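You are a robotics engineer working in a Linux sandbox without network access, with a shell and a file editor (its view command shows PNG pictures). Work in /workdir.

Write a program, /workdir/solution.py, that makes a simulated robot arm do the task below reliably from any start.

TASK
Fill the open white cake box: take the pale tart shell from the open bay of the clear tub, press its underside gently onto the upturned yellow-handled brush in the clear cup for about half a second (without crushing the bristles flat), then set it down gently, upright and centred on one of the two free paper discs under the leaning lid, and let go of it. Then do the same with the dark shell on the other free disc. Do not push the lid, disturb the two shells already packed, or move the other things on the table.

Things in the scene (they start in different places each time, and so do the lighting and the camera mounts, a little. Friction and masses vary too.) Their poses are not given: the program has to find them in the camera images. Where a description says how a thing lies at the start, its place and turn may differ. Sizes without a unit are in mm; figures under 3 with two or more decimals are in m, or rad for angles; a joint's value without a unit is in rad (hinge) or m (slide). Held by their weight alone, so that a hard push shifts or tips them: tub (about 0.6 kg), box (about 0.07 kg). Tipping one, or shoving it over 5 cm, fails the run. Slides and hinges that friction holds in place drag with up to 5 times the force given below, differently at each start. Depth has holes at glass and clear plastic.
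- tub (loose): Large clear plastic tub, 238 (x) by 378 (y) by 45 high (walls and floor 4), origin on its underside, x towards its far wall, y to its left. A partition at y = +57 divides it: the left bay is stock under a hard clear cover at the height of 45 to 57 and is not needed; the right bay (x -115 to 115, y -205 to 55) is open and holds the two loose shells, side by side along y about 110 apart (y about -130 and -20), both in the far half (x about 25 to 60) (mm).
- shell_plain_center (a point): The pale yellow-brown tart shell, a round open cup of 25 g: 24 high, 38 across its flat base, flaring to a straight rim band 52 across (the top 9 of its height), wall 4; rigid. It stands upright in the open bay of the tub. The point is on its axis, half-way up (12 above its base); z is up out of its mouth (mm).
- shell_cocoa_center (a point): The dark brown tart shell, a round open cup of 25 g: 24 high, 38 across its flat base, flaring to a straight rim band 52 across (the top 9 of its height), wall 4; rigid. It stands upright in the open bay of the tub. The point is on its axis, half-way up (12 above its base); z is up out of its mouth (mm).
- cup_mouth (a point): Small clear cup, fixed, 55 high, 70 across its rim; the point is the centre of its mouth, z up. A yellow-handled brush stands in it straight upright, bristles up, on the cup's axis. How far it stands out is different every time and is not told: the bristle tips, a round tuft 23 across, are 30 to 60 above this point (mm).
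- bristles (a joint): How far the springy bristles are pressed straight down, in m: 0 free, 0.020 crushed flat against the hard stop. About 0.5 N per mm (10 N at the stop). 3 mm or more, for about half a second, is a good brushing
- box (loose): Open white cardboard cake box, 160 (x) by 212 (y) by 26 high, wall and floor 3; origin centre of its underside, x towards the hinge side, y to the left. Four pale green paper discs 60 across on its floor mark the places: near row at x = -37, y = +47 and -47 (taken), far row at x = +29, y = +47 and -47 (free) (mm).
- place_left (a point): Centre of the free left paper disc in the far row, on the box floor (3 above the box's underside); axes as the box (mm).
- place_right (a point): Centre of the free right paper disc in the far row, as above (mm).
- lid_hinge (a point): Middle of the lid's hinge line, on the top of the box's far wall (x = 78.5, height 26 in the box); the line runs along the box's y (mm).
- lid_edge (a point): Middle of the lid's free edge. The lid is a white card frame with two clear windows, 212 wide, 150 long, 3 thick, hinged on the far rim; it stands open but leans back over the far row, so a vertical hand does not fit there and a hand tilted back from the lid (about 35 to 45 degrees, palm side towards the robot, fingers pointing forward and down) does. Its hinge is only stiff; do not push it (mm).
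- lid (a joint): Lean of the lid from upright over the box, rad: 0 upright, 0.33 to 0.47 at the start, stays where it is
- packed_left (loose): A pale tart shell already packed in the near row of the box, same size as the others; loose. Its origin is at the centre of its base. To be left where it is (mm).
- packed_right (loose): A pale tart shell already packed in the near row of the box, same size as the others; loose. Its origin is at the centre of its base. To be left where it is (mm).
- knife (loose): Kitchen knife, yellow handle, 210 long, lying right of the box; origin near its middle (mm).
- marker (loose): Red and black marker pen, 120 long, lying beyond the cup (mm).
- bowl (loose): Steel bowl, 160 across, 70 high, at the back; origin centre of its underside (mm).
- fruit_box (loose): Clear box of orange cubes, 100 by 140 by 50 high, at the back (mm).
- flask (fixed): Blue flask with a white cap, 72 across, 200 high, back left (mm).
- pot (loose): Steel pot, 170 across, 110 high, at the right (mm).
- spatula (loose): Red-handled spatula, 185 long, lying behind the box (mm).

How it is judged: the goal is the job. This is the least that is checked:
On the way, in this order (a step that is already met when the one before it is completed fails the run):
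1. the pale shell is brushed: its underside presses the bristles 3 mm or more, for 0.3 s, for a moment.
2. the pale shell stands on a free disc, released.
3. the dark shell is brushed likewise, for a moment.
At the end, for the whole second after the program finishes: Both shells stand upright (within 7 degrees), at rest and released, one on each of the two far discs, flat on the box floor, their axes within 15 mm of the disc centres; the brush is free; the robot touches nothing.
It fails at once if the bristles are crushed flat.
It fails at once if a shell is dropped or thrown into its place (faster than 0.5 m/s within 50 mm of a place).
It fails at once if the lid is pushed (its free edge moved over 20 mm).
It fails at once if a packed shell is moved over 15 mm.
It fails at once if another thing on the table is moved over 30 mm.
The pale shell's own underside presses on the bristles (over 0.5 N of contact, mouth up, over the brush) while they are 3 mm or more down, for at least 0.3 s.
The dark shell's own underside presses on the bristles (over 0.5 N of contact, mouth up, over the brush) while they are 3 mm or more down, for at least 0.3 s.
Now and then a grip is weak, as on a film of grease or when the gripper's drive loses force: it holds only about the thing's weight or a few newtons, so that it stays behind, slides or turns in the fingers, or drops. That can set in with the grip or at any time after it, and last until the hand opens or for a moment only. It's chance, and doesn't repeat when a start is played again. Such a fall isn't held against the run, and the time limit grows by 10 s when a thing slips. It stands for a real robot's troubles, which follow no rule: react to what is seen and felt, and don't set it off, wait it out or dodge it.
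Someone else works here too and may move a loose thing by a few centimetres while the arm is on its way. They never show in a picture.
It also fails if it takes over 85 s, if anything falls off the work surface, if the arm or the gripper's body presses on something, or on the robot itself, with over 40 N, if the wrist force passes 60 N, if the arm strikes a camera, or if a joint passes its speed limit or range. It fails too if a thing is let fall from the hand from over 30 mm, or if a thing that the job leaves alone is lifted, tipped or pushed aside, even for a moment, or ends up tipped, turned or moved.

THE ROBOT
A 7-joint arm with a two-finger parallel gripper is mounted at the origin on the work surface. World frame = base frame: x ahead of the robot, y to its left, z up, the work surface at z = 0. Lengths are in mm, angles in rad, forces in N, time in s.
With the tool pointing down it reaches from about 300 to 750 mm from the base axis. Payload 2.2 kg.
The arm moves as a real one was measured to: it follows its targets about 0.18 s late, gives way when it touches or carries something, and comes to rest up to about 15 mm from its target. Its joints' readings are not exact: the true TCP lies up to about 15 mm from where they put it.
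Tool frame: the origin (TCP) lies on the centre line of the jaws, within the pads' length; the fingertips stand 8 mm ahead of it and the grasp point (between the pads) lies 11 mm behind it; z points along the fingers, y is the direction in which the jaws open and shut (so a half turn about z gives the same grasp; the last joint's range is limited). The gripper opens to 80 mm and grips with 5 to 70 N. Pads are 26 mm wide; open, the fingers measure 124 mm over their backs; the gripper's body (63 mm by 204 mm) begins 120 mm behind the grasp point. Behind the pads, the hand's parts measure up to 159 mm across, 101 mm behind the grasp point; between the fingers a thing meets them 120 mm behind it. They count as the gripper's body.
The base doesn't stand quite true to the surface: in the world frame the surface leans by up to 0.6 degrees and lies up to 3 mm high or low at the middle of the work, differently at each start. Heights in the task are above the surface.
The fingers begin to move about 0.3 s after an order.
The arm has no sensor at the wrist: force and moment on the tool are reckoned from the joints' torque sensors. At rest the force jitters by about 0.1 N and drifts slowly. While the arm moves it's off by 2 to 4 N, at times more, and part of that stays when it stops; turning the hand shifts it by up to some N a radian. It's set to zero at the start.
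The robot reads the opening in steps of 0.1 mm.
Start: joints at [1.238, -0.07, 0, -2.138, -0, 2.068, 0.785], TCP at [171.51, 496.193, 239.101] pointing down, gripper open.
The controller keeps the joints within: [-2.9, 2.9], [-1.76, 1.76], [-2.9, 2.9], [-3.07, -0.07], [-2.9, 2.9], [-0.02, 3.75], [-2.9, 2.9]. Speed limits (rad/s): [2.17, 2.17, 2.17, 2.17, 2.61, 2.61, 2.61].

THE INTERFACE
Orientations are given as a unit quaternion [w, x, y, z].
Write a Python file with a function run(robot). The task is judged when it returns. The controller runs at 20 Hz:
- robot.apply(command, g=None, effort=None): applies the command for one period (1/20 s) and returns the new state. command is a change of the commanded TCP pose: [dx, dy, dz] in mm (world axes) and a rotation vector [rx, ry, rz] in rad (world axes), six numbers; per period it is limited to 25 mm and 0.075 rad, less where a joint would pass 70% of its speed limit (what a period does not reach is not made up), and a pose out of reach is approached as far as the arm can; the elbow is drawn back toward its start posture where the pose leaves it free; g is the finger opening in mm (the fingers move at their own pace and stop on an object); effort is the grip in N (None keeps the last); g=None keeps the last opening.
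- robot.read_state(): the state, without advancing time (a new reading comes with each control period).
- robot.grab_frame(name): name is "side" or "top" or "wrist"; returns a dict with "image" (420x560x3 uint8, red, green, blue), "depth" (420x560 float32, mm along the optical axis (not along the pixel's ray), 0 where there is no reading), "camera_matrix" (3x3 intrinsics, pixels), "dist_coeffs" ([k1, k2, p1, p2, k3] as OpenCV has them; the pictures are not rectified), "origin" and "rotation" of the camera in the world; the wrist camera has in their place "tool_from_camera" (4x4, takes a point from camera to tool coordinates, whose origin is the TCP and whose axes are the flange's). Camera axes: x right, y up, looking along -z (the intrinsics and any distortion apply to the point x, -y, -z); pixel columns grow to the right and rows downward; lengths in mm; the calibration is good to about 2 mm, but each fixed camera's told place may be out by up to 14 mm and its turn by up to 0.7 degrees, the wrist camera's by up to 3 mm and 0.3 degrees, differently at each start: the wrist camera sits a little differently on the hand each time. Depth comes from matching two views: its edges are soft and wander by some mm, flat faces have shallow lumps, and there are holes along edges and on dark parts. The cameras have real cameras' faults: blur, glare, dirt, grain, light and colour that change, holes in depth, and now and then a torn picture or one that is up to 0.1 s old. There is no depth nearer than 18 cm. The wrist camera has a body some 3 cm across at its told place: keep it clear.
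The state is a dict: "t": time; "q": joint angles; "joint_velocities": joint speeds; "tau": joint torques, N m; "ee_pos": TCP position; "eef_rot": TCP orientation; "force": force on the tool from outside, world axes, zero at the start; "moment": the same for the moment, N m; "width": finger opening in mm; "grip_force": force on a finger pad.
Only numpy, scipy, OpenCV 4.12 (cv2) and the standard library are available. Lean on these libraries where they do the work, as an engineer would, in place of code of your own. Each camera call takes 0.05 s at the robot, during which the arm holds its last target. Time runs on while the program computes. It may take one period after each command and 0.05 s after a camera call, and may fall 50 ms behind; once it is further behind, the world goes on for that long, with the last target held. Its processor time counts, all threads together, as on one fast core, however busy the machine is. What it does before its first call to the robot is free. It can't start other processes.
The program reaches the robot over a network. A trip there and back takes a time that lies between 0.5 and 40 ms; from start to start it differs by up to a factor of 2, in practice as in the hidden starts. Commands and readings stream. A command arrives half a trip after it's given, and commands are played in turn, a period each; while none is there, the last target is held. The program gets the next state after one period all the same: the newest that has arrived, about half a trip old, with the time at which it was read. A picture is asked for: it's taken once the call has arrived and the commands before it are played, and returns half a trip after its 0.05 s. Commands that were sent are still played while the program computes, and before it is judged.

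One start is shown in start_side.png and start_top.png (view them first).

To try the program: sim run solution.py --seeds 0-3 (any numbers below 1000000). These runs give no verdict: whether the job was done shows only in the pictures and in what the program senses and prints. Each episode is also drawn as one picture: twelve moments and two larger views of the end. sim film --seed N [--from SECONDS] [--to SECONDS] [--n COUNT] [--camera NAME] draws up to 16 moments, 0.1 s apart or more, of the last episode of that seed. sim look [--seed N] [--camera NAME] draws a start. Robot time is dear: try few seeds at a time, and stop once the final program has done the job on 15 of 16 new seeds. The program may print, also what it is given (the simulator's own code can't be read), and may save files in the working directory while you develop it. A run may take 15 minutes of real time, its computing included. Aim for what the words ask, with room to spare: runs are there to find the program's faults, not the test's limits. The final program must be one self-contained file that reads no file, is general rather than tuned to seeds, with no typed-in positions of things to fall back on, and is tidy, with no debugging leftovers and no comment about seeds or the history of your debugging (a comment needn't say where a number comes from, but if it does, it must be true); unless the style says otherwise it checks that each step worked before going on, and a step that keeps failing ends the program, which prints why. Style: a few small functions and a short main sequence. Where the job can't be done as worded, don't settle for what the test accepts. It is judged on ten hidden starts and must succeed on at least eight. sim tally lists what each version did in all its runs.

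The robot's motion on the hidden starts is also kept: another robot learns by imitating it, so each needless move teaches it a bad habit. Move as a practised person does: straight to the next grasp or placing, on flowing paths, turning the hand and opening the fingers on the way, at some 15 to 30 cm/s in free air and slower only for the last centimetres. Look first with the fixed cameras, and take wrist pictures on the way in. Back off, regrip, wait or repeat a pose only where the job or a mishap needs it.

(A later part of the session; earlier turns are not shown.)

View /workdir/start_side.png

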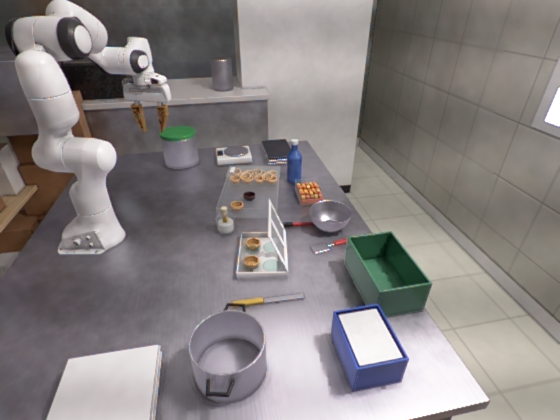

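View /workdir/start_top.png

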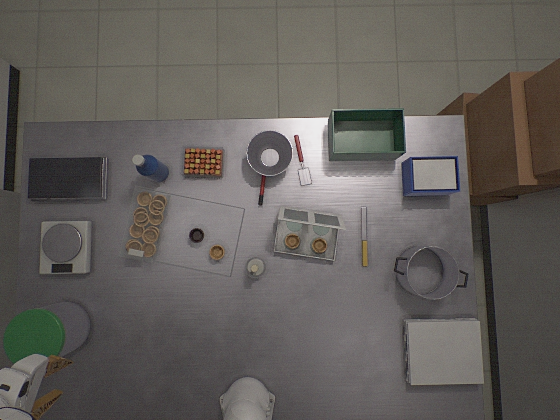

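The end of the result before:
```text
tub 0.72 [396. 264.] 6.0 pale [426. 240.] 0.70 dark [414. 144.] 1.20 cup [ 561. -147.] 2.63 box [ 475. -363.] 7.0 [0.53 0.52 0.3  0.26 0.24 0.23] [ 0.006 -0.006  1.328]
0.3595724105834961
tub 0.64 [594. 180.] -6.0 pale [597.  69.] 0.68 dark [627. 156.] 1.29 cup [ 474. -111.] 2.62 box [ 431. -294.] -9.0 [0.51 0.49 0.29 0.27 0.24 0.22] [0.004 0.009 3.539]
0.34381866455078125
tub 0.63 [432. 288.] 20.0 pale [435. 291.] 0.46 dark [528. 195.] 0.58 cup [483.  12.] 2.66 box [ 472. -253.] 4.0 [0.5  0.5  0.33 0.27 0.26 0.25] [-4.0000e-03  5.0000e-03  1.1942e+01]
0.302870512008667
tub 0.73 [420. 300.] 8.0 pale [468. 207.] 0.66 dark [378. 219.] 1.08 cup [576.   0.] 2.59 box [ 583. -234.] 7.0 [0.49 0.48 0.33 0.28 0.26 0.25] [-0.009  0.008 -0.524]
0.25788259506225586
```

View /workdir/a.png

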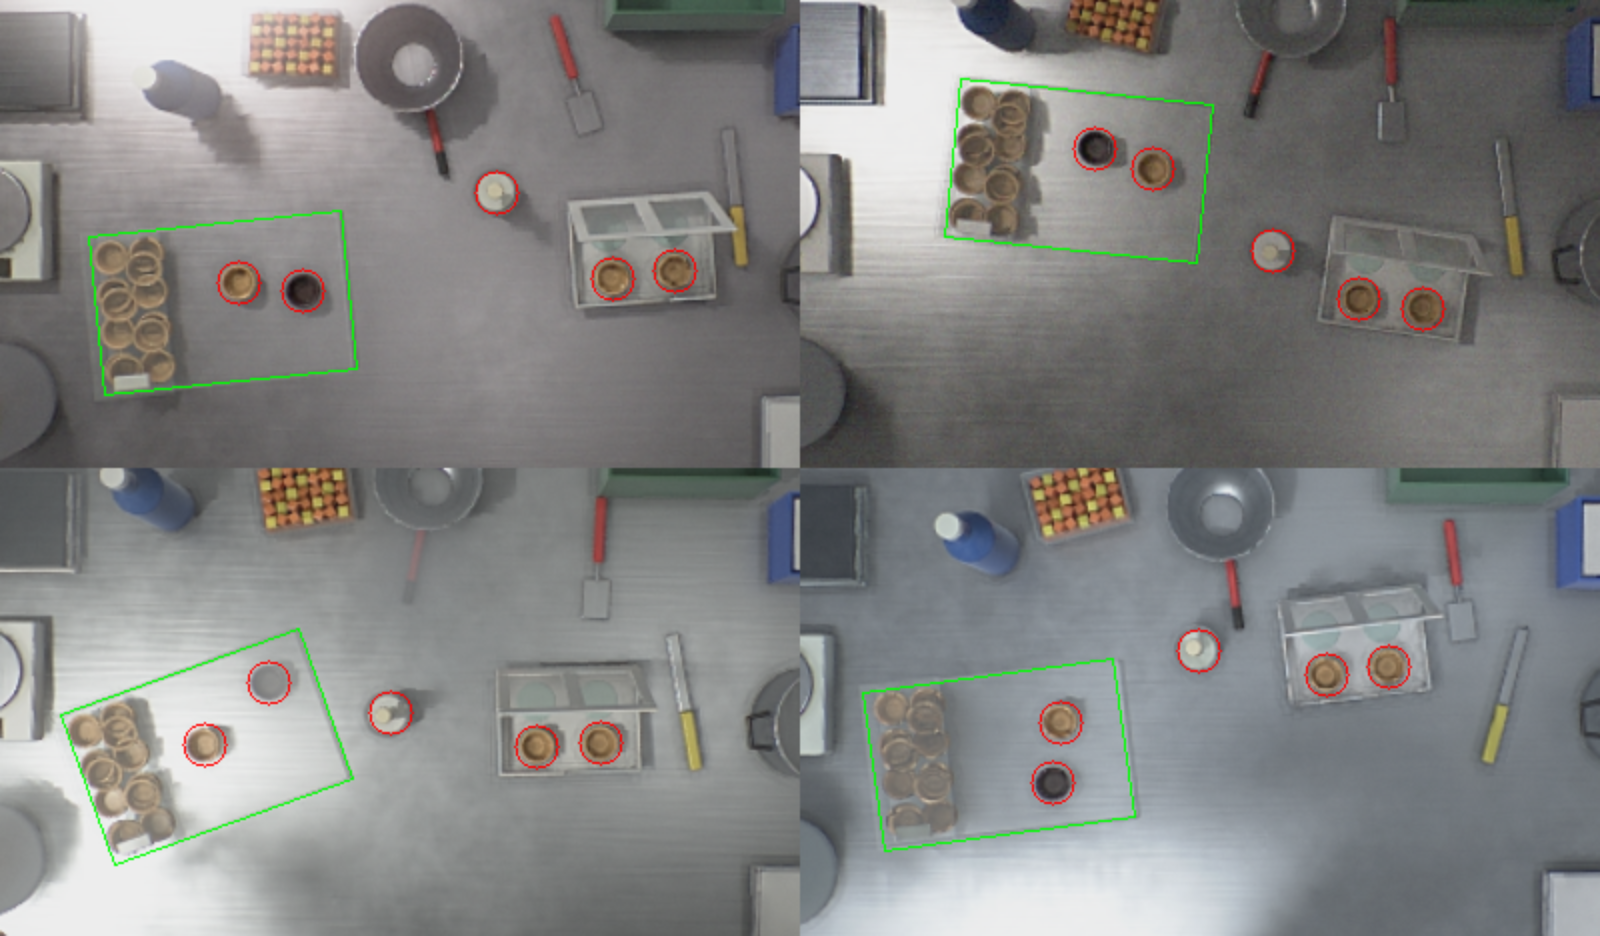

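```bash
cd /workdir; cat > dev/kin.py <<'E'
import numpy as np
from scipy.spatial.transform import Rotation as Ro
A=[0,0,0,82.5,-82.5,0,88];D=[333,0,316,0,384,0,0];AL=np.array([0,-1,1,1,-1,1,1])*np.pi/2
L=107+210
def fk(q,L=None):
    L=L or globals()['L']
    T=np.eye(4);Ts=[]
    for a,d,al,t in zip(A,D,AL,q):
        ca,sa,c,s=np.cos(al),np.sin(al),np.cos(t),np.sin(t)
        T=T@np.array([[c,-s,0,a],[s*ca,c*ca,-sa,-d*sa],[s*sa,c*sa,ca,d*ca],[0,0,0,1]]);Ts.append(T)
    p=T[:3,3]+L*T[:3,2];R=T[:3,:3]@Ro.from_euler('z',-np.pi/4).as_matrix()
    J=np.array([np.r_[np.cross(t[:3,2],p-t[:3,3])/1000,t[:3,2]] for t in Ts]).T
    return p,R,J,Ts
q0=np.array([1.238,-.07,0,-2.138,0,2.068,.785])
def hand(yaw,tilt): return (Ro.from_euler('z',yaw)*Ro.from_euler('y',-tilt)*Ro.from_euler('x',np.pi)).as_matrix()
def ik(p,R,q=q0):
    q=q.copy()
    for i in range(300):
        pp,RR,J,_=fk(q);e=np.r_[(p-pp)/1000,Ro.from_matrix(R@RR.T).as_rotvec()];Ji=np.linalg.pinv(J)
        q+=0.1*Ji@e+0.05*(np.eye(7)-Ji@J)@(q0-q)
    return q
p,R,_,_=fk(q0,107);L=107+p[2]-239.101
if __name__=='__main__':
    print(L,fk(q0)[:2])
    for tilt in (35,40):
      for r in (350,400,450,500,600,700):
        for dy in (0,30):
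          for z in (25,130):
            q=ik(np.array([r,0,z]),hand(np.radians(dy),np.radians(tilt)));print(tilt,r,dy,z,q.round(2),fk(q)[3][5][:3,3].round())
E
python3 dev/kin.py
```

```text
304.2499318016917 (array([171.52750798, 496.24296377, 239.101     ]), array([[ 3.26310859e-01,  9.45262516e-01,  1.99973511e-16],
       [ 9.45262516e-01, -3.26310859e-01,  1.50768903e-16],
       [ 1.76530063e-16,  1.22235061e-16, -1.00000000e+00]]))
35 350 0 25 [ 0.47  0.34 -0.48 -3.23 -0.14  4.15  0.96] [105. -15. 225.]
35 350 0 130 [ 0.05 -0.79  0.07 -3.38  0.22  3.21  0.67] [104.  10. 329.]
35 350 30 25 [ 1.27 -0.54 -1.84 -3.2  -0.11  3.61 -0.31] [131. -36. 251.]
35 350 30 130 [ 0.19 -0.84 -0.76 -3.27 -0.19  2.95 -0.03] [124. -56. 345.]
35 400 0 25 [ 0.46  0.3  -0.49 -3.11 -0.15  4.    0.96] [155. -16. 225.]
35 400 0 130 [ 0.12 -0.46 -0.   -3.21  0.32  3.36  0.57] [155.  19. 330.]
35 400 30 25 [ 1.47 -0.54 -1.9  -3.07 -0.06  3.58 -0.24] [179. -40. 248.]
35 400 30 130 [ 0.49 -0.64 -0.92 -3.12 -0.21  3.09  0.05] [173. -63. 342.]
35 450 0 25 [ 0.43  0.31 -0.46 -2.98 -0.18  3.88  0.98] [205. -17. 225.]
35 450 0 130 [ 0.24 -0.28 -0.12 -3.05  0.39  3.4   0.49] [207.  26. 331.]
35 450 30 25 [ 1.65 -0.55 -1.98 -2.93 -0.02  3.52 -0.21] [228. -43. 247.]
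35 450 30 130 [ 0.78 -0.52 -1.11 -2.98 -0.19  3.14  0.08] [223. -65. 341.]
35 500 0 25 [ 0.37  0.34 -0.41 -2.84 -0.2   3.77  1.01] [255. -20. 225.]
35 500 0 130 [ 0.4  -0.14 -0.29 -2.9   0.4   3.39  0.46] [257.  28. 331.]
35 500 30 25 [ 1.81 -0.56 -2.07 -2.79  0.01  3.47 -0.18] [277. -45. 245.]
35 500 30 130 [ 1.09 -0.46 -1.34 -2.83 -0.15  3.15  0.09] [273. -66. 341.]
35 600 0 25 [-0.86  0.53  0.71 -2.24 -2.23  2.95  2.65] [447. -84. 289.]
35 600 0 130 [ 0.06  0.1  -0.1  -2.59 -0.18  3.31  0.94] [354. -14. 329.]
35 600 30 25 [ 2.12 -0.61 -2.3  -2.48 -0.09  3.33 -0.01] [374. -58. 239.]
35 600 30 130 [ 1.67 -0.48 -1.85 -2.5  -0.32  3.08  0.26] [373. -80. 336.]
35 700 0 25 [ 0.02  0.57 -0.04 -2.21 -0.1   3.39  0.88] [454.  -8. 224.]
35 700 0 130 [ 0.1   0.32 -0.06 -2.25  0.28  3.18  0.55] [455.  20. 330.]
35 700 30 25 [ 0.29  0.59 -0.34 -1.98  1.53  2.7  -1.07] [524.  -4. 288.]
35 700 30 130 [ 0.24  0.35 -0.29 -2.06  1.15  2.71 -0.74] [502. -13. 377.]
40 350 0 25 [ 0.43  0.56 -0.4  -3.2  -0.11  4.42  1.02] [ 89. -20. 203.]
40 350 0 130 [ 0.2  -0.67  0.02 -3.42  0.41  3.47  0.57] [ 89.  19. 308.]
40 350 30 25 [ 1.27 -0.68 -2.   -3.21 -0.15  3.68 -0.47] [121. -36. 241.]
40 350 30 130 [ 0.2  -0.87 -0.89 -3.32 -0.16  3.03 -0.17] [111. -55. 330.]
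40 400 0 25 [ 0.43  0.46 -0.43 -3.1  -0.13  4.23  1.  ] [139. -19. 203.]
40 400 0 130 [ 0.39 -0.39 -0.24 -3.25  0.4   3.6   0.5 ] [140.  25. 309.]
40 400 30 25 [ 1.46 -0.67 -2.01 -3.08 -0.12  3.66 -0.36] [166. -42. 235.]
40 400 30 130 [ 0.55 -0.67 -1.09 -3.16 -0.25  3.19 -0.03] [159. -65. 324.]
40 450 0 25 [ 0.42  0.43 -0.43 -2.98 -0.15  4.08  1.  ] [189. -19. 203.]
40 450 0 130 [ 0.51 -0.23 -0.41 -3.1   0.31  3.61  0.53] [189.  22. 308.]
40 450 30 25 [ 1.61 -0.68 -2.04 -2.95 -0.08  3.62 -0.29] [214. -47. 231.]
40 450 30 130 [ 0.86 -0.57 -1.27 -3.01 -0.25  3.25  0.04] [208. -71. 322.]
40 500 0 25 [ 0.38  0.43 -0.41 -2.85 -0.17  3.96  1.01] [239. -20. 203.]
40 500 0 130 [ 0.61 -0.1  -0.56 -2.95  0.18  3.57  0.63] [238.  14. 307.]
40 500 30 25 [ 1.75 -0.68 -2.08 -2.81 -0.05  3.56 -0.25] [263. -50. 229.]
40 500 30 130 [ 1.14 -0.53 -1.46 -2.87 -0.22  3.26  0.06] [258. -73. 321.]
40 600 0 25 [-1.13  0.68  0.98 -2.31 -2.41  2.76  2.67] [425. -84. 276.]
40 600 0 130 [ 0.37  0.14 -0.43 -2.64 -0.24  3.48  1.01] [339. -20. 308.]
40 600 30 25 [ 2.02 -0.72 -2.22 -2.51 -0.06  3.43 -0.14] [360. -57. 224.]
40 600 30 130 [ 1.65 -0.53 -1.85 -2.55 -0.24  3.2   0.14] [358. -78. 318.]
40 700 0 25 [ 0.1   0.61 -0.14 -2.24 -0.18  3.55  0.99] [438. -18. 203.]
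40 700 0 130 [ 0.01  0.33 -0.03 -2.31 -0.09  3.34  0.87] [437.  -7. 307.]
40 700 30 25 [ 2.25 -0.81 -2.39 -2.16 -0.31  3.27  0.14] [458. -79. 213.]
40 700 30 130 [ 1.97 -0.72 -2.1  -2.17 -0.68  3.04  0.51] [ 462. -109.  309.]
```

```bash
cd /workdir; cat > dev/p2_tail.py <<'E'
import pickle
def hand(yaw,tilt): return (Rotation.from_euler('z',yaw)*Rotation.from_euler('y',-tilt)*Rotation.from_euler('x',np.pi)).as_matrix()
def run(robot):
    top=robot.grab_frame('top'); S=survey(View(top))
    s=robot.read_state(); log=[]; frames=[]
    st=dict(p=s['ee_pos'].copy(),R=rot(s['eef_rot']),x=np.r_[s['ee_pos'],1.238,0])
    def go(p,yaw,tilt,T,hold=0.6,g=None,every=5):
        x0=st['x'];x1=np.r_[p,yaw,tilt];n=int(T*20)
        for i in range(n+int(hold*20)):
            u=min(1,(i+1)/n);u=u*u*(3-2*u);x=x0+(x1-x0)*u;R=hand(x[3],x[4])
            s=robot.apply(np.r_[x[:3]-st['p'],Rotation.from_matrix(R@st['R'].T).as_rotvec()],g)
            st['p']=x[:3];st['R']=R;log.append((x,s))
            if (every and i%every==every-1) or i==n+int(hold*20)-1:
                f=robot.grab_frame('wrist');frames.append((f,len(log),robot.read_state()))
        st['x']=x1
        print('%.1f'%s['t'],(s['ee_pos']-p).round(1),np.degrees(Rotation.from_matrix(rot(s['eef_rot'])@R.T).as_rotvec()).round(1),s['q'].round(2),s['force'].round(1))
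    t=np.radians(33)
    def near(xy,z,back,yaw): return np.r_[xy,z]-back*hand(yaw,t)[:,2]
    b=lambda xy:np.arctan2(xy[1],xy[0])
    y=b(S['pale'])+0.75
    go(near(S['pale'],25,120,y),y,t,2.2,g=72)
    go(near(S['pale'],25,50,y),y,t,1.0,hold=1.5)
    go(near(S['pale'],25,150,y),y,t,0.8,hold=0,every=0)
    y=b(S['cup'])+0.7
    go(near(S['cup'],150,60,y),y,t,1.8,g=52)
    go(near(S['cup'],150,0,y),y,t,1.0)
    y=S['byaw']; pl=S['box']+29*heading(y)[:2]+47*heading(y+np.pi/2)[:2]
    go(near(pl,25,170,y)-30*heading(y),y,t,1.6)
    go(near(pl,25,80,y)-20*heading(y),y,t,1.2,hold=1.5)
    frames.append((robot.grab_frame('side'),len(log),robot.read_state()))
    go(near(pl,25,170,y)-30*heading(y),y,t,0.8,hold=0,every=0)
    y=b(S['dark'])+0.75
    go(near(S['dark'],25,170,y),y,t,2.2,g=72)
    go(near(S['dark'],25,50,y),y,t,1.2,hold=1)
    pickle.dump((top,S,log,frames),open('/workdir/data/h%d.pkl'%S['pale'][0],'wb'))
E
cat dev/base.py dev/p2_tail.py > dev/probe2.py; sim run dev/probe2.py --seeds 0; ls pics data
```

```text
seed 0: stopped at 28.30 s: the program stopped with an error, or used up its computing time (28.3 s, 0.17 s of it while the program computed)
  peaks (forces smoothed over 0.04 s; joint_speed as a share of its limit): {'wrist_N': 1.83, 'joint_speed': 0.55}
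  printed:
    Traceback (most recent call last):
      File "/workdir/dev/probe2.py", line 162, in run
        pickle.dump((top,S,log,frames),open('/workdir/data/h%d.pkl'%S['pale'][0],'wb'))
        ~~~~~~~~~~~^^^^^^^^^^^^^^^^^^^^^^^^^^^^^^^^^^^^^^^^^^^^^^^^^^^^^^^^^^^^^^^^^^^^
    OSError: [Errno 27] File too large
    4.0 [-4.2 -1.6 -2.5] [-0.2  0.3 -0.8] [ 1.36 -0.34 -1.04 -2.74  0.62  2.81 -0.81] [-2.   0.1  3.3]
    7.4 [-4.4 -1.6 -8.2] [-0.5  1.4 -1. ] [ 1.09  0.1  -0.64 -2.57  1.37  2.64 -1.31] [-1.2  0.4  2.6]
    8.3 [ 17.7   8.2 -23.9] [-1.3 -0.5  0.4] [ 0.84 -0.16 -0.52 -2.65  0.91  2.65 -1.04] [-2.3 -0.8  3.9]
    11.5 [ 1.   0.6 -5.6] [-0.2  0.3  0.9] [ 0.19 -0.45 -0.39 -2.77  0.6   2.62 -0.63] [ 1.1 -1.   3.5]
    13.7 [-8.1  2.1 -0.2] [ 0.3  0.8 -0.3] [ 0.3  -0.29 -0.39 -2.75  0.87  2.74 -0.79] [ 2.3 -2.3  3.7]
    16.7 [ 4.3 -1.2 -4.4] [0.4 0.5 0.8] [-0.28 -0.5  -0.35 -2.92  0.68  2.82 -0.53] [ 3.5 -3.6  3.2]
    20.4 [-6.3  4.4  0.1] [ 0.2  0.7 -0.4] [ 0.02 -0.11 -0.44 -2.72  1.47  2.93 -1.11] [ 4.6 -5.5  3.5]
    21.4 [ 22.3 -10.  -21.2] [-0.6  0.8  0.7] [-0.3  -0.36 -0.27 -2.85  0.92  2.86 -0.71] [ 3.6 -4.6  5.2]
    25.2 [-6.8 -5.8 -1. ] [-1.1  0.5 -1. ] [ 0.13 -0.22 -0.08 -2.62  0.85  2.52 -0.93] [-0.9 -0.2  3.8]
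    28.2 [-9.5 -1.3  2.1] [-0.3  1.1 -0. ] [ 0.22  0.13  0.01 -2.48  1.24  2.68 -1.21] [-0.  -0.7  2.7]
seed 0 drawn, picture: /workdir/pics/film_5_0.png
1 run
data:
h435.pkl
p0_870.pkl
p1_874.pkl
p2_873.pkl
p3_872.pkl

pics:
film_5_0.png
```

View /workdir/pics/film_5_0.png

```bash
cd /workdir; ls -la data; df -h . | tail -1; python3 - <<'E'
import pickle,io
class U(pickle._Unpickler): pass
u=U(open('data/h435.pkl','rb'))
try: u.load()
except Exception as e: print(repr(e))
st=u.metastack+[u.stack]
def desc(x,d=0):
    return (type(x).__name__,len(x)) if hasattr(x,'__len__') and not isinstance(x,type) else type(x).__name__
for s in st: print([desc(x) for x in s][:8],len(s))
top,S,log=st[1][:3]
frames=[x for x in st[2] if isinstance(x,tuple) and len(x)==3 and isinstance(x[0],dict)]
print(len(frames),len(log))
pickle.dump((top,S,log,frames),open('data/h.pkl','wb'))
E
```

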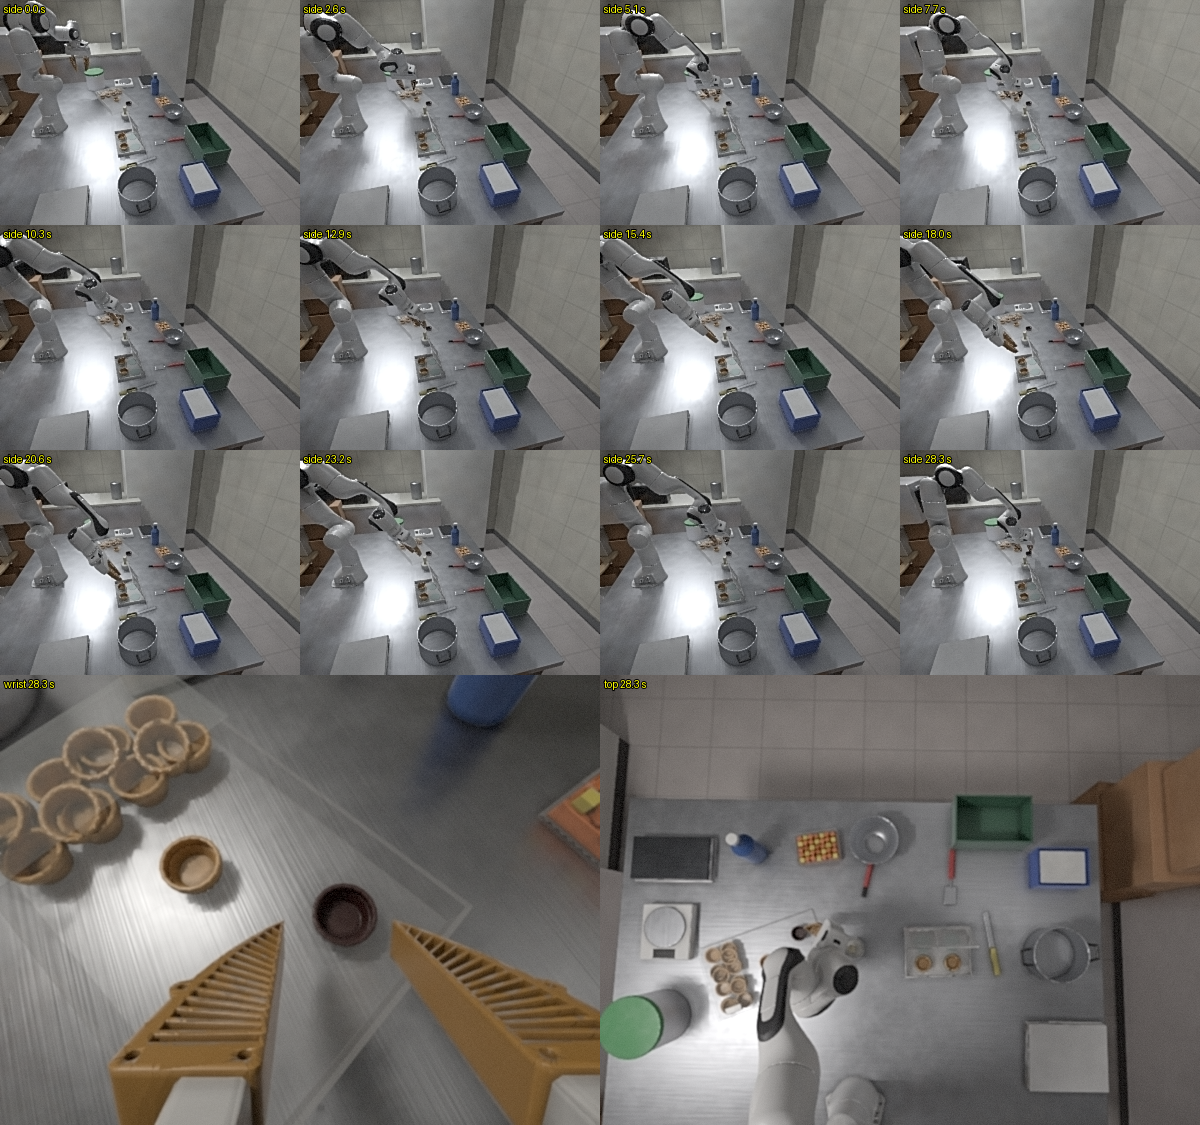

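```text
total 104152
drwxr-xr-x 2 agent agent     4096 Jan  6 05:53 .
drwxr-xr-x 5 agent agent     4096 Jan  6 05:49 ..
-rw-r--r-- 1 agent agent 67108864 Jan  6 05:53 h435.pkl
-rw-r--r-- 1 agent agent  9881790 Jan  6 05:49 p0_870.pkl
-rw-r--r-- 1 agent agent  9881790 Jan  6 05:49 p1_874.pkl
-rw-r--r-- 1 agent agent  9881790 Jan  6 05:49 p2_873.pkl
-rw-r--r-- 1 agent agent  9881790 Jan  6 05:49 p3_872.pkl
/dev/vda        252G  1.7G   80G   3% /
EOFError()
[] 0
[('dict', 6), ('dict', 7), ('list', 416), ('list', 0)] 4
[('tuple', 3), ('tuple', 3), ('tuple', 3), ('tuple', 3), ('tuple', 3), ('tuple', 3), ('tuple', 3), ('tuple', 3)] 40
[('str', 5), ('ndarray', 420), ('str', 5), ('ndarray', 0)] 4
['int', ('tuple', 2), ('Float32DType', 0), 'bool', ('bytes', 256109)] 5
39 416
```

```bash
cd /workdir; rm data/h435.pkl; cat > dev/t2.py <<'E'
import sys;sys.path.insert(0,'dev')
from base import *
import pickle,kin
np.set_printoptions(suppress=True,linewidth=200)
top,S,log,frames=pickle.load(open('data/h.pkl','rb'))
for i,(x,s) in enumerate(log[:150]):
    if i%2==0: print(i,'%.2f'%s['t'],x[:3].round(1),(s['ee_pos']-x[:3]).round(1),s['force'].round(1),s['width'],(kin.fk(s['q'])[0]-s['ee_pos']).round(1))
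o=[]
for k in (5,8,11,19,24,28,33,38):
    f,n,s=frames[k];print(n,s['t'],log[n-1][1]['t'],log[n][1]['t']);v=View(f,s['ee_pos'],rot(s['eef_rot']))
    z=np.zeros((420,560));z[v.depth>0]=v.cloud(1)[:,2]
    c=cv2.applyColorMap(np.clip((z+20)*(4 if k<25 else 1.7),0,255).astype(np.uint8),cv2.COLORMAP_TURBO);c[v.depth==0]=0
    o.append(np.vstack([f['image'][...,::-1],c]))
cv2.imwrite('a.png',np.vstack([np.hstack(o[:4]),np.hstack(o[4:])]))
# controller identification
for gain in (0,0.01,0.02,0.05,0.1,0.2):
    q=kin.q0.copy();E=[]
    for x,s in log:
        R=kin.hand(x[3],x[4])
        for it in range(3):
            p,RR,J,_=kin.fk(q);Ji=np.linalg.pinv(J);e=np.r_[(x[:3]-p)/1000,Rotation.from_matrix(R@RR.T).as_rotvec()]
            q=q+Ji@e+(it==0)*gain*(np.eye(7)-Ji@J)@(kin.q0-q)
        E.append(q-s['q'])
    print(gain,np.array(E)[[55,105,165,240,300,415]][:,2].round(2))
print(np.array([log[i][1]['q'][[0,2]] for i in range(76,106,3)]))
E
python3 dev/t2.py
```

View /workdir/a.png

```text
0 0.29 [172.  496.1 239.8] [-0.4  0.4  0.2] [ 0.  -0.3 -0.1] 80.49999999999999 [-0.  -0.   0.1]
2 0.39 [174.9 492.9 238.5] [-3.3  3.6  1.5] [-0.  -0.2 -0.1] 80.49999999999999 [-0.  -0.   0.1]
4 0.49 [180.5 486.9 235.9] [-8.5  9.5  4.1] [-0.5  0.  -0.3] 80.49999999999999 [-0.  -0.   0.1]
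6 0.68 [188.5 478.2 232.2] [-10.7  15.1   4.8] [-0.2  0.1 -0.7] 74.19999999999999 [-0.  -0.   0.1]
8 0.78 [198.6 467.3 227.6] [-16.6  23.5   7. ] [-1.   2.  -0.4] 72.24 [-0.  -0.   0.1]
10 0.97 [210.4 454.5 222.1] [-13.   24.9   5.3] [ 0.6  0.3 -1. ] 71.96 [-0.  -0.   0.1]
12 1.07 [223.9 439.9 216. ] [-17.9  30.3   8.2] [0.3 0.5 0. ] 71.96 [-0.  -0.   0.1]
14 1.17 [238.5 424.  209.2] [-23.6  37.8  11.6] [-1.1  1.2  0.4] 71.96 [-0. -0.  0.]
16 1.36 [254.2 407.  202. ] [-14.7  30.3   8.4] [-0.2 -0.7  0.4] 71.96 [-0. -0.  0.]
18 1.46 [270.6 389.3 194.4] [-21.9  37.   11.8] [-0.3  1.3  0.5] 71.96 [-0. -0.  0.]
20 1.64 [287.4 371.1 186.7] [-12.2  29.    8.3] [ 2.  -0.   0.6] 71.96 [-0. -0.  0.]
22 1.74 [304.3 352.8 178.9] [-17.1  31.9   9.9] [ 0.7  0.8 -0.2] 71.96 [-0. -0.  0.]
24 1.84 [321.1 334.6 171.2] [-23.5  38.   12.6] [-1.5  1.4  1. ] 71.96 [-0. -0.  0.]
26 2.03 [337.4 316.9 163.7] [-13.3  25.1   7.2] [ 0.3  0.2 -0.3] 71.96 [-0. -0.  0.]
28 2.13 [353.1 299.9 156.5] [-20.   30.1   9.6] [-1.9  2.  -0.3] 71.96 [-0. -0.  0.]
30 2.32 [367.8 284.  149.7] [-9.9 17.9  6.2] [-0.3 -0.3  1.8] 71.96 [-0. -0.  0.]
32 2.42 [381.2 269.4 143.5] [-13.2  17.8   7.2] [-1.4 -0.1  1. ] 71.96 [-0. -0.  0.]
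34 2.52 [393.1 256.6 138. ] [-16.8  20.7   8.8] [-1.   0.1  1.6] 71.96 [-0. -0.  0.]
36 2.71 [403.2 245.6 133.4] [-10.    9.    4.5] [-0.4 -1.4  1.2] 71.96 [-0. -0.  0.]
38 2.81 [411.1 237.  129.7] [-13.8   9.8   3.9] [-1.5 -0.2  2.3] 71.96 [-0. -0.  0.]
40 2.99 [416.7 231.  127.2] [-11.8   1.8  -2.3] [-0.6  0.1  2.1] 71.96 [-0. -0.  0.]
42 3.09 [419.6 227.8 125.8] [-10.8  -0.7  -3.4] [0.4 0.3 2. ] 71.96 [-0. -0.  0.]
44 3.19 [420.  227.4 125.6] [-8.  -3.1 -4.3] [ 0.1 -0.8  2.2] 71.96 [-0. -0.  0.]
46 3.38 [420.  227.4 125.6] [-4.6 -4.9 -4.5] [-0.7 -0.7  3.2] 71.96 [-0. -0.  0.]
48 3.48 [420.  227.4 125.6] [-4.4 -4.4 -4.2] [-1.6 -0.2  3.6] 71.96 [-0. -0.  0.]
50 3.67 [420.  227.4 125.6] [-4.1 -4.  -3.8] [-1.7 -0.3  3. ] 71.96 [-0. -0.  0.]
52 3.77 [420.  227.4 125.6] [-4.  -3.9 -3.7] [-1.7 -0.2  2.9] 71.96 [-0. -0.  0.]
54 3.87 [420.  227.4 125.6] [-3.9 -3.5 -3.4] [-1.8 -0.6  2.9] 71.96 [-0. -0.  0.]
56 4.14 [420.1 227.7 125.2] [-4.5 -0.6 -1.6] [-1.9  0.3  3.3] 71.96 [-0. -0.  0.]
58 4.24 [420.6 229.6 122.1] [-5.  -2.1  1.6] [-1.6  0.3  3.5] 71.96 [-0. -0.  0.]
60 4.34 [421.4 233.2 116.5] [-5.8 -5.5  6.7] [-1.9  0.5  3. ] 71.96 [-0. -0.  0.]
62 4.53 [422.5 237.8 109.1] [-7.6 -8.2  9.9] [-1.6 -0.6  3.8] 71.96 [-0. -0.  0.]
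64 4.62 [423.7 243.2 100.7] [ -9.4 -11.   14.7] [-2.1 -0.6  4.2] 71.96 [-0. -0.  0.]
66 4.82 [425.  248.7  91.9] [-12.7  -8.1  10.4] [-1.9 -0.6  2.4] 71.96 [-0. -0.  0.]
68 4.92 [426.3 254.   83.5] [-13.7 -10.8  12.4] [-1.2 -0.3  3.2] 71.96 [-0. -0.  0.]
70 5.02 [427.4 258.7  76.1] [-15.1 -10.8  14.7] [-2.4 -0.4  2.4] 71.96 [-0. -0.  0.]
72 5.20 [428.2 262.2  70.5] [-12.2  -7.   11. ] [-2.6 -1.5  3.8] 71.96 [-0. -0.  0.]
74 5.30 [428.7 264.2  67.4] [-10.3  -6.3   9.3] [-1.2 -0.6  3.4] 71.96 [-0. -0.  0.]
76 5.49 [428.8 264.5  66.9] [-8.1 -2.3  1.3] [-1.3 -0.6  3.2] 71.96 [-0. -0.  0.]
78 5.59 [428.8 264.5  66.9] [-7.6 -2.9 -1.7] [-1.8 -0.7  2.9] 71.96 [-0. -0.  0.]
80 5.69 [428.8 264.5  66.9] [-7.3 -3.3 -2.9] [-1.9 -0.7  3. ] 71.96 [-0. -0.  0.]
82 5.88 [428.8 264.5  66.9] [-6.4 -4.  -4.1] [-1.1 -0.4  2.8] 71.96 [-0. -0.  0.]
84 5.97 [428.8 264.5  66.9] [-6.1 -4.1 -4.5] [-1.2 -0.7  3.2] 71.96 [-0. -0.  0.]
86 6.17 [428.8 264.5  66.9] [-6.4 -3.  -5.8] [-1.1  0.2  2.4] 71.96 [-0. -0.  0.]
88 6.27 [428.8 264.5  66.9] [-6.3 -3.  -6.2] [-0.9 -0.4  2.3] 71.96 [-0. -0.  0.]
90 6.37 [428.8 264.5  66.9] [-6.  -2.9 -6.8] [-0.7  0.   2.5] 71.96 [-0. -0.  0.]
92 6.55 [428.8 264.5  66.9] [-5.7 -2.9 -8. ] [-0.9 -0.1  2.8] 71.96 [-0. -0.  0.]
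94 6.65 [428.8 264.5  66.9] [-5.4 -2.9 -8.4] [-1.   0.   2.9] 71.96 [-0. -0.  0.]
96 6.84 [428.8 264.5  66.9] [-5.2 -2.6 -9.1] [-1.4  0.6  2.4] 71.96 [-0. -0.  0.]
98 6.94 [428.8 264.5  66.9] [-5.  -2.6 -9. ] [-1.4  0.5  2.8] 71.96 [-0. -0.  0.]
100 7.04 [428.8 264.5  66.9] [-4.8 -2.3 -8.9] [-1.5  0.4  2.6] 71.96 [-0. -0.  0.]
102 7.22 [428.8 264.5  66.9] [-4.6 -1.9 -8.6] [-1.5  0.8  2.7] 71.96 [-0. -0.  0.]
104 7.33 [428.8 264.5  66.9] [-4.4 -1.7 -8.3] [-1.2  0.4  2.6] 71.96 [-0. -0.  0.]
106 7.52 [428.6 263.9  67.9] [-4.1 -0.6 -9. ] [-0.9  0.4  2.4] 71.96 [-0. -0.  0.]
108 7.62 [427.6 259.6  74.7] [ -2.9   3.7 -15.6] [-0.7  0.6  2.3] 71.96 [-0. -0.  0.]
110 7.72 [425.9 252.2  86.4] [ -0.2  10.2 -26.2] [-0.7  1.1  1.5] 71.96 [-0. -0.  0.]
112 7.82 [423.7 242.9 101. ] [  5.   16.2 -36.5] [-0.5  0.6  1.7] 71.96 [-0. -0.  0.]
114 7.92 [421.4 233.  116.7] [ 10.6  19.6 -43.6] [0.  1.4 2. ] 71.96 [-0. -0.  0.]
116 8.02 [419.2 223.8 131.3] [ 14.5  19.9 -45.4] [-0.9  0.3  2.9] 71.96 [-0. -0.  0.]
118 8.12 [417.4 216.4 143.1] [ 17.3  16.9 -41.1] [-0.8  0.3  2.9] 71.96 [-0. -0.  0.]
120 8.22 [416.4 212.1 149.9] [ 18.4  11.5 -30.9] [-1.9 -0.4  3.9] 71.96 [-0. -0.  0.]
122 8.40 [416.4 211.  150.9] [14.3  2.  -7.6] [-2.7 -0.7  4.6] 71.96 [-0. -0.  0.]
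124 8.50 [417.1 207.1 151.8] [11.   4.1 -2.8] [-1.2 -0.4  4.2] 71.96 [-0. -0.  0.]
126 8.60 [418.5 199.9 153.4] [ 7.5 10.5 -3.6] [-1.3 -0.3  3.5] 71.96 [-0. -0.  0.]
128 8.79 [420.5 189.6 155.7] [ 5.2 13.9 -7.7] [-1.1 -0.2  3.2] 65.1 [-0. -0.  0.]
130 8.89 [422.9 176.9 158.5] [  3.8  21.9 -10.4] [-1.5  1.2  3.1] 55.58 [-0. -0.  0.]
132 9.07 [425.7 162.2 161.8] [  5.1  18.9 -10.9] [-2.1 -2.   3. ] 52.07999999999999 [-0. -0.  0.]
134 9.18 [428.8 145.8 165.5] [  4.   25.6 -11.8] [-1.   0.2  3.8] 51.93999999999999 [-0. -0.  0.]
136 9.28 [432.2 128.3 169.4] [  2.3  32.9 -13.1] [-1.2  0.6  5. ] 51.93999999999999 [-0. -0.  0.]
138 9.46 [435.6 110.1 173.5] [  3.7  25.1 -11.2] [-0.7 -1.9  3.2] 51.93999999999999 [-0. -0.  0.]
140 9.56 [439.2  91.7 177.6] [  1.8  32.5 -12.2] [-0.4 -0.6  2.6] 51.93999999999999 [-0. -0.  0.]
142 9.75 [442.6  73.5 181.7] [ 3.6 21.7 -9.9] [ 0.5 -2.8  3.1] 51.93999999999999 [-0. -0.  0.]
144 9.85 [446.   56.  185.6] [  2.3  27.1 -10.4] [ 1.3 -0.9  4.5] 51.93999999999999 [-0. -0.  0.]
146 9.95 [449.1  39.7 189.3] [  1.   32.1 -11.4] [ 0.6 -1.4  4.5] 51.93999999999999 [-0. -0.  0.]
148 10.13 [451.9  24.9 192.6] [ 2.7 20.7 -9. ] [ 2.7 -0.4  4.1] 51.93999999999999 [-0. -0.  0.]
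30 2.2667 2.1833 2.3167
45 3.2833 3.1917 3.3333
56 4.0917 4.0083 4.1417
96 6.7917 6.7 6.8417
132 9.025 8.9417 9.075
152 10.375 10.2833 10.425
175 11.9583 11.875 12.0083
200 13.6417 13.5583 13.6917
0 [-0.14 -1.07 -0.39 -0.36 -0.98 -1.91]
0.01 [-0.17 -1.11 -0.55 -0.53 -1.07 -1.92]
0.02 [-0.2  -1.14 -0.59 -0.55 -1.08 -1.93]
0.05 [-0.26 -1.18 -0.59 -0.55 -1.08 -1.94]
0.1 [-0.31 -1.2  -0.57 -0.55 -1.09 -1.94]
0.2 [-0.34 -1.2  -0.56 -0.55 -1.09 -1.94]
[[ 1.53102766 -1.07988629]
 [ 1.49527945 -1.04240053]
 [ 1.42324431 -0.97475464]
 [ 1.38639976 -0.93908374]
 [ 1.32485175 -0.87768539]
 [ 1.26621843 -0.81740737]
 [ 1.2373642  -0.78836157]
 [ 1.18262329 -0.73234293]
 [ 1.15571917 -0.70532464]
 [ 1.10991831 -0.65921707]]
```

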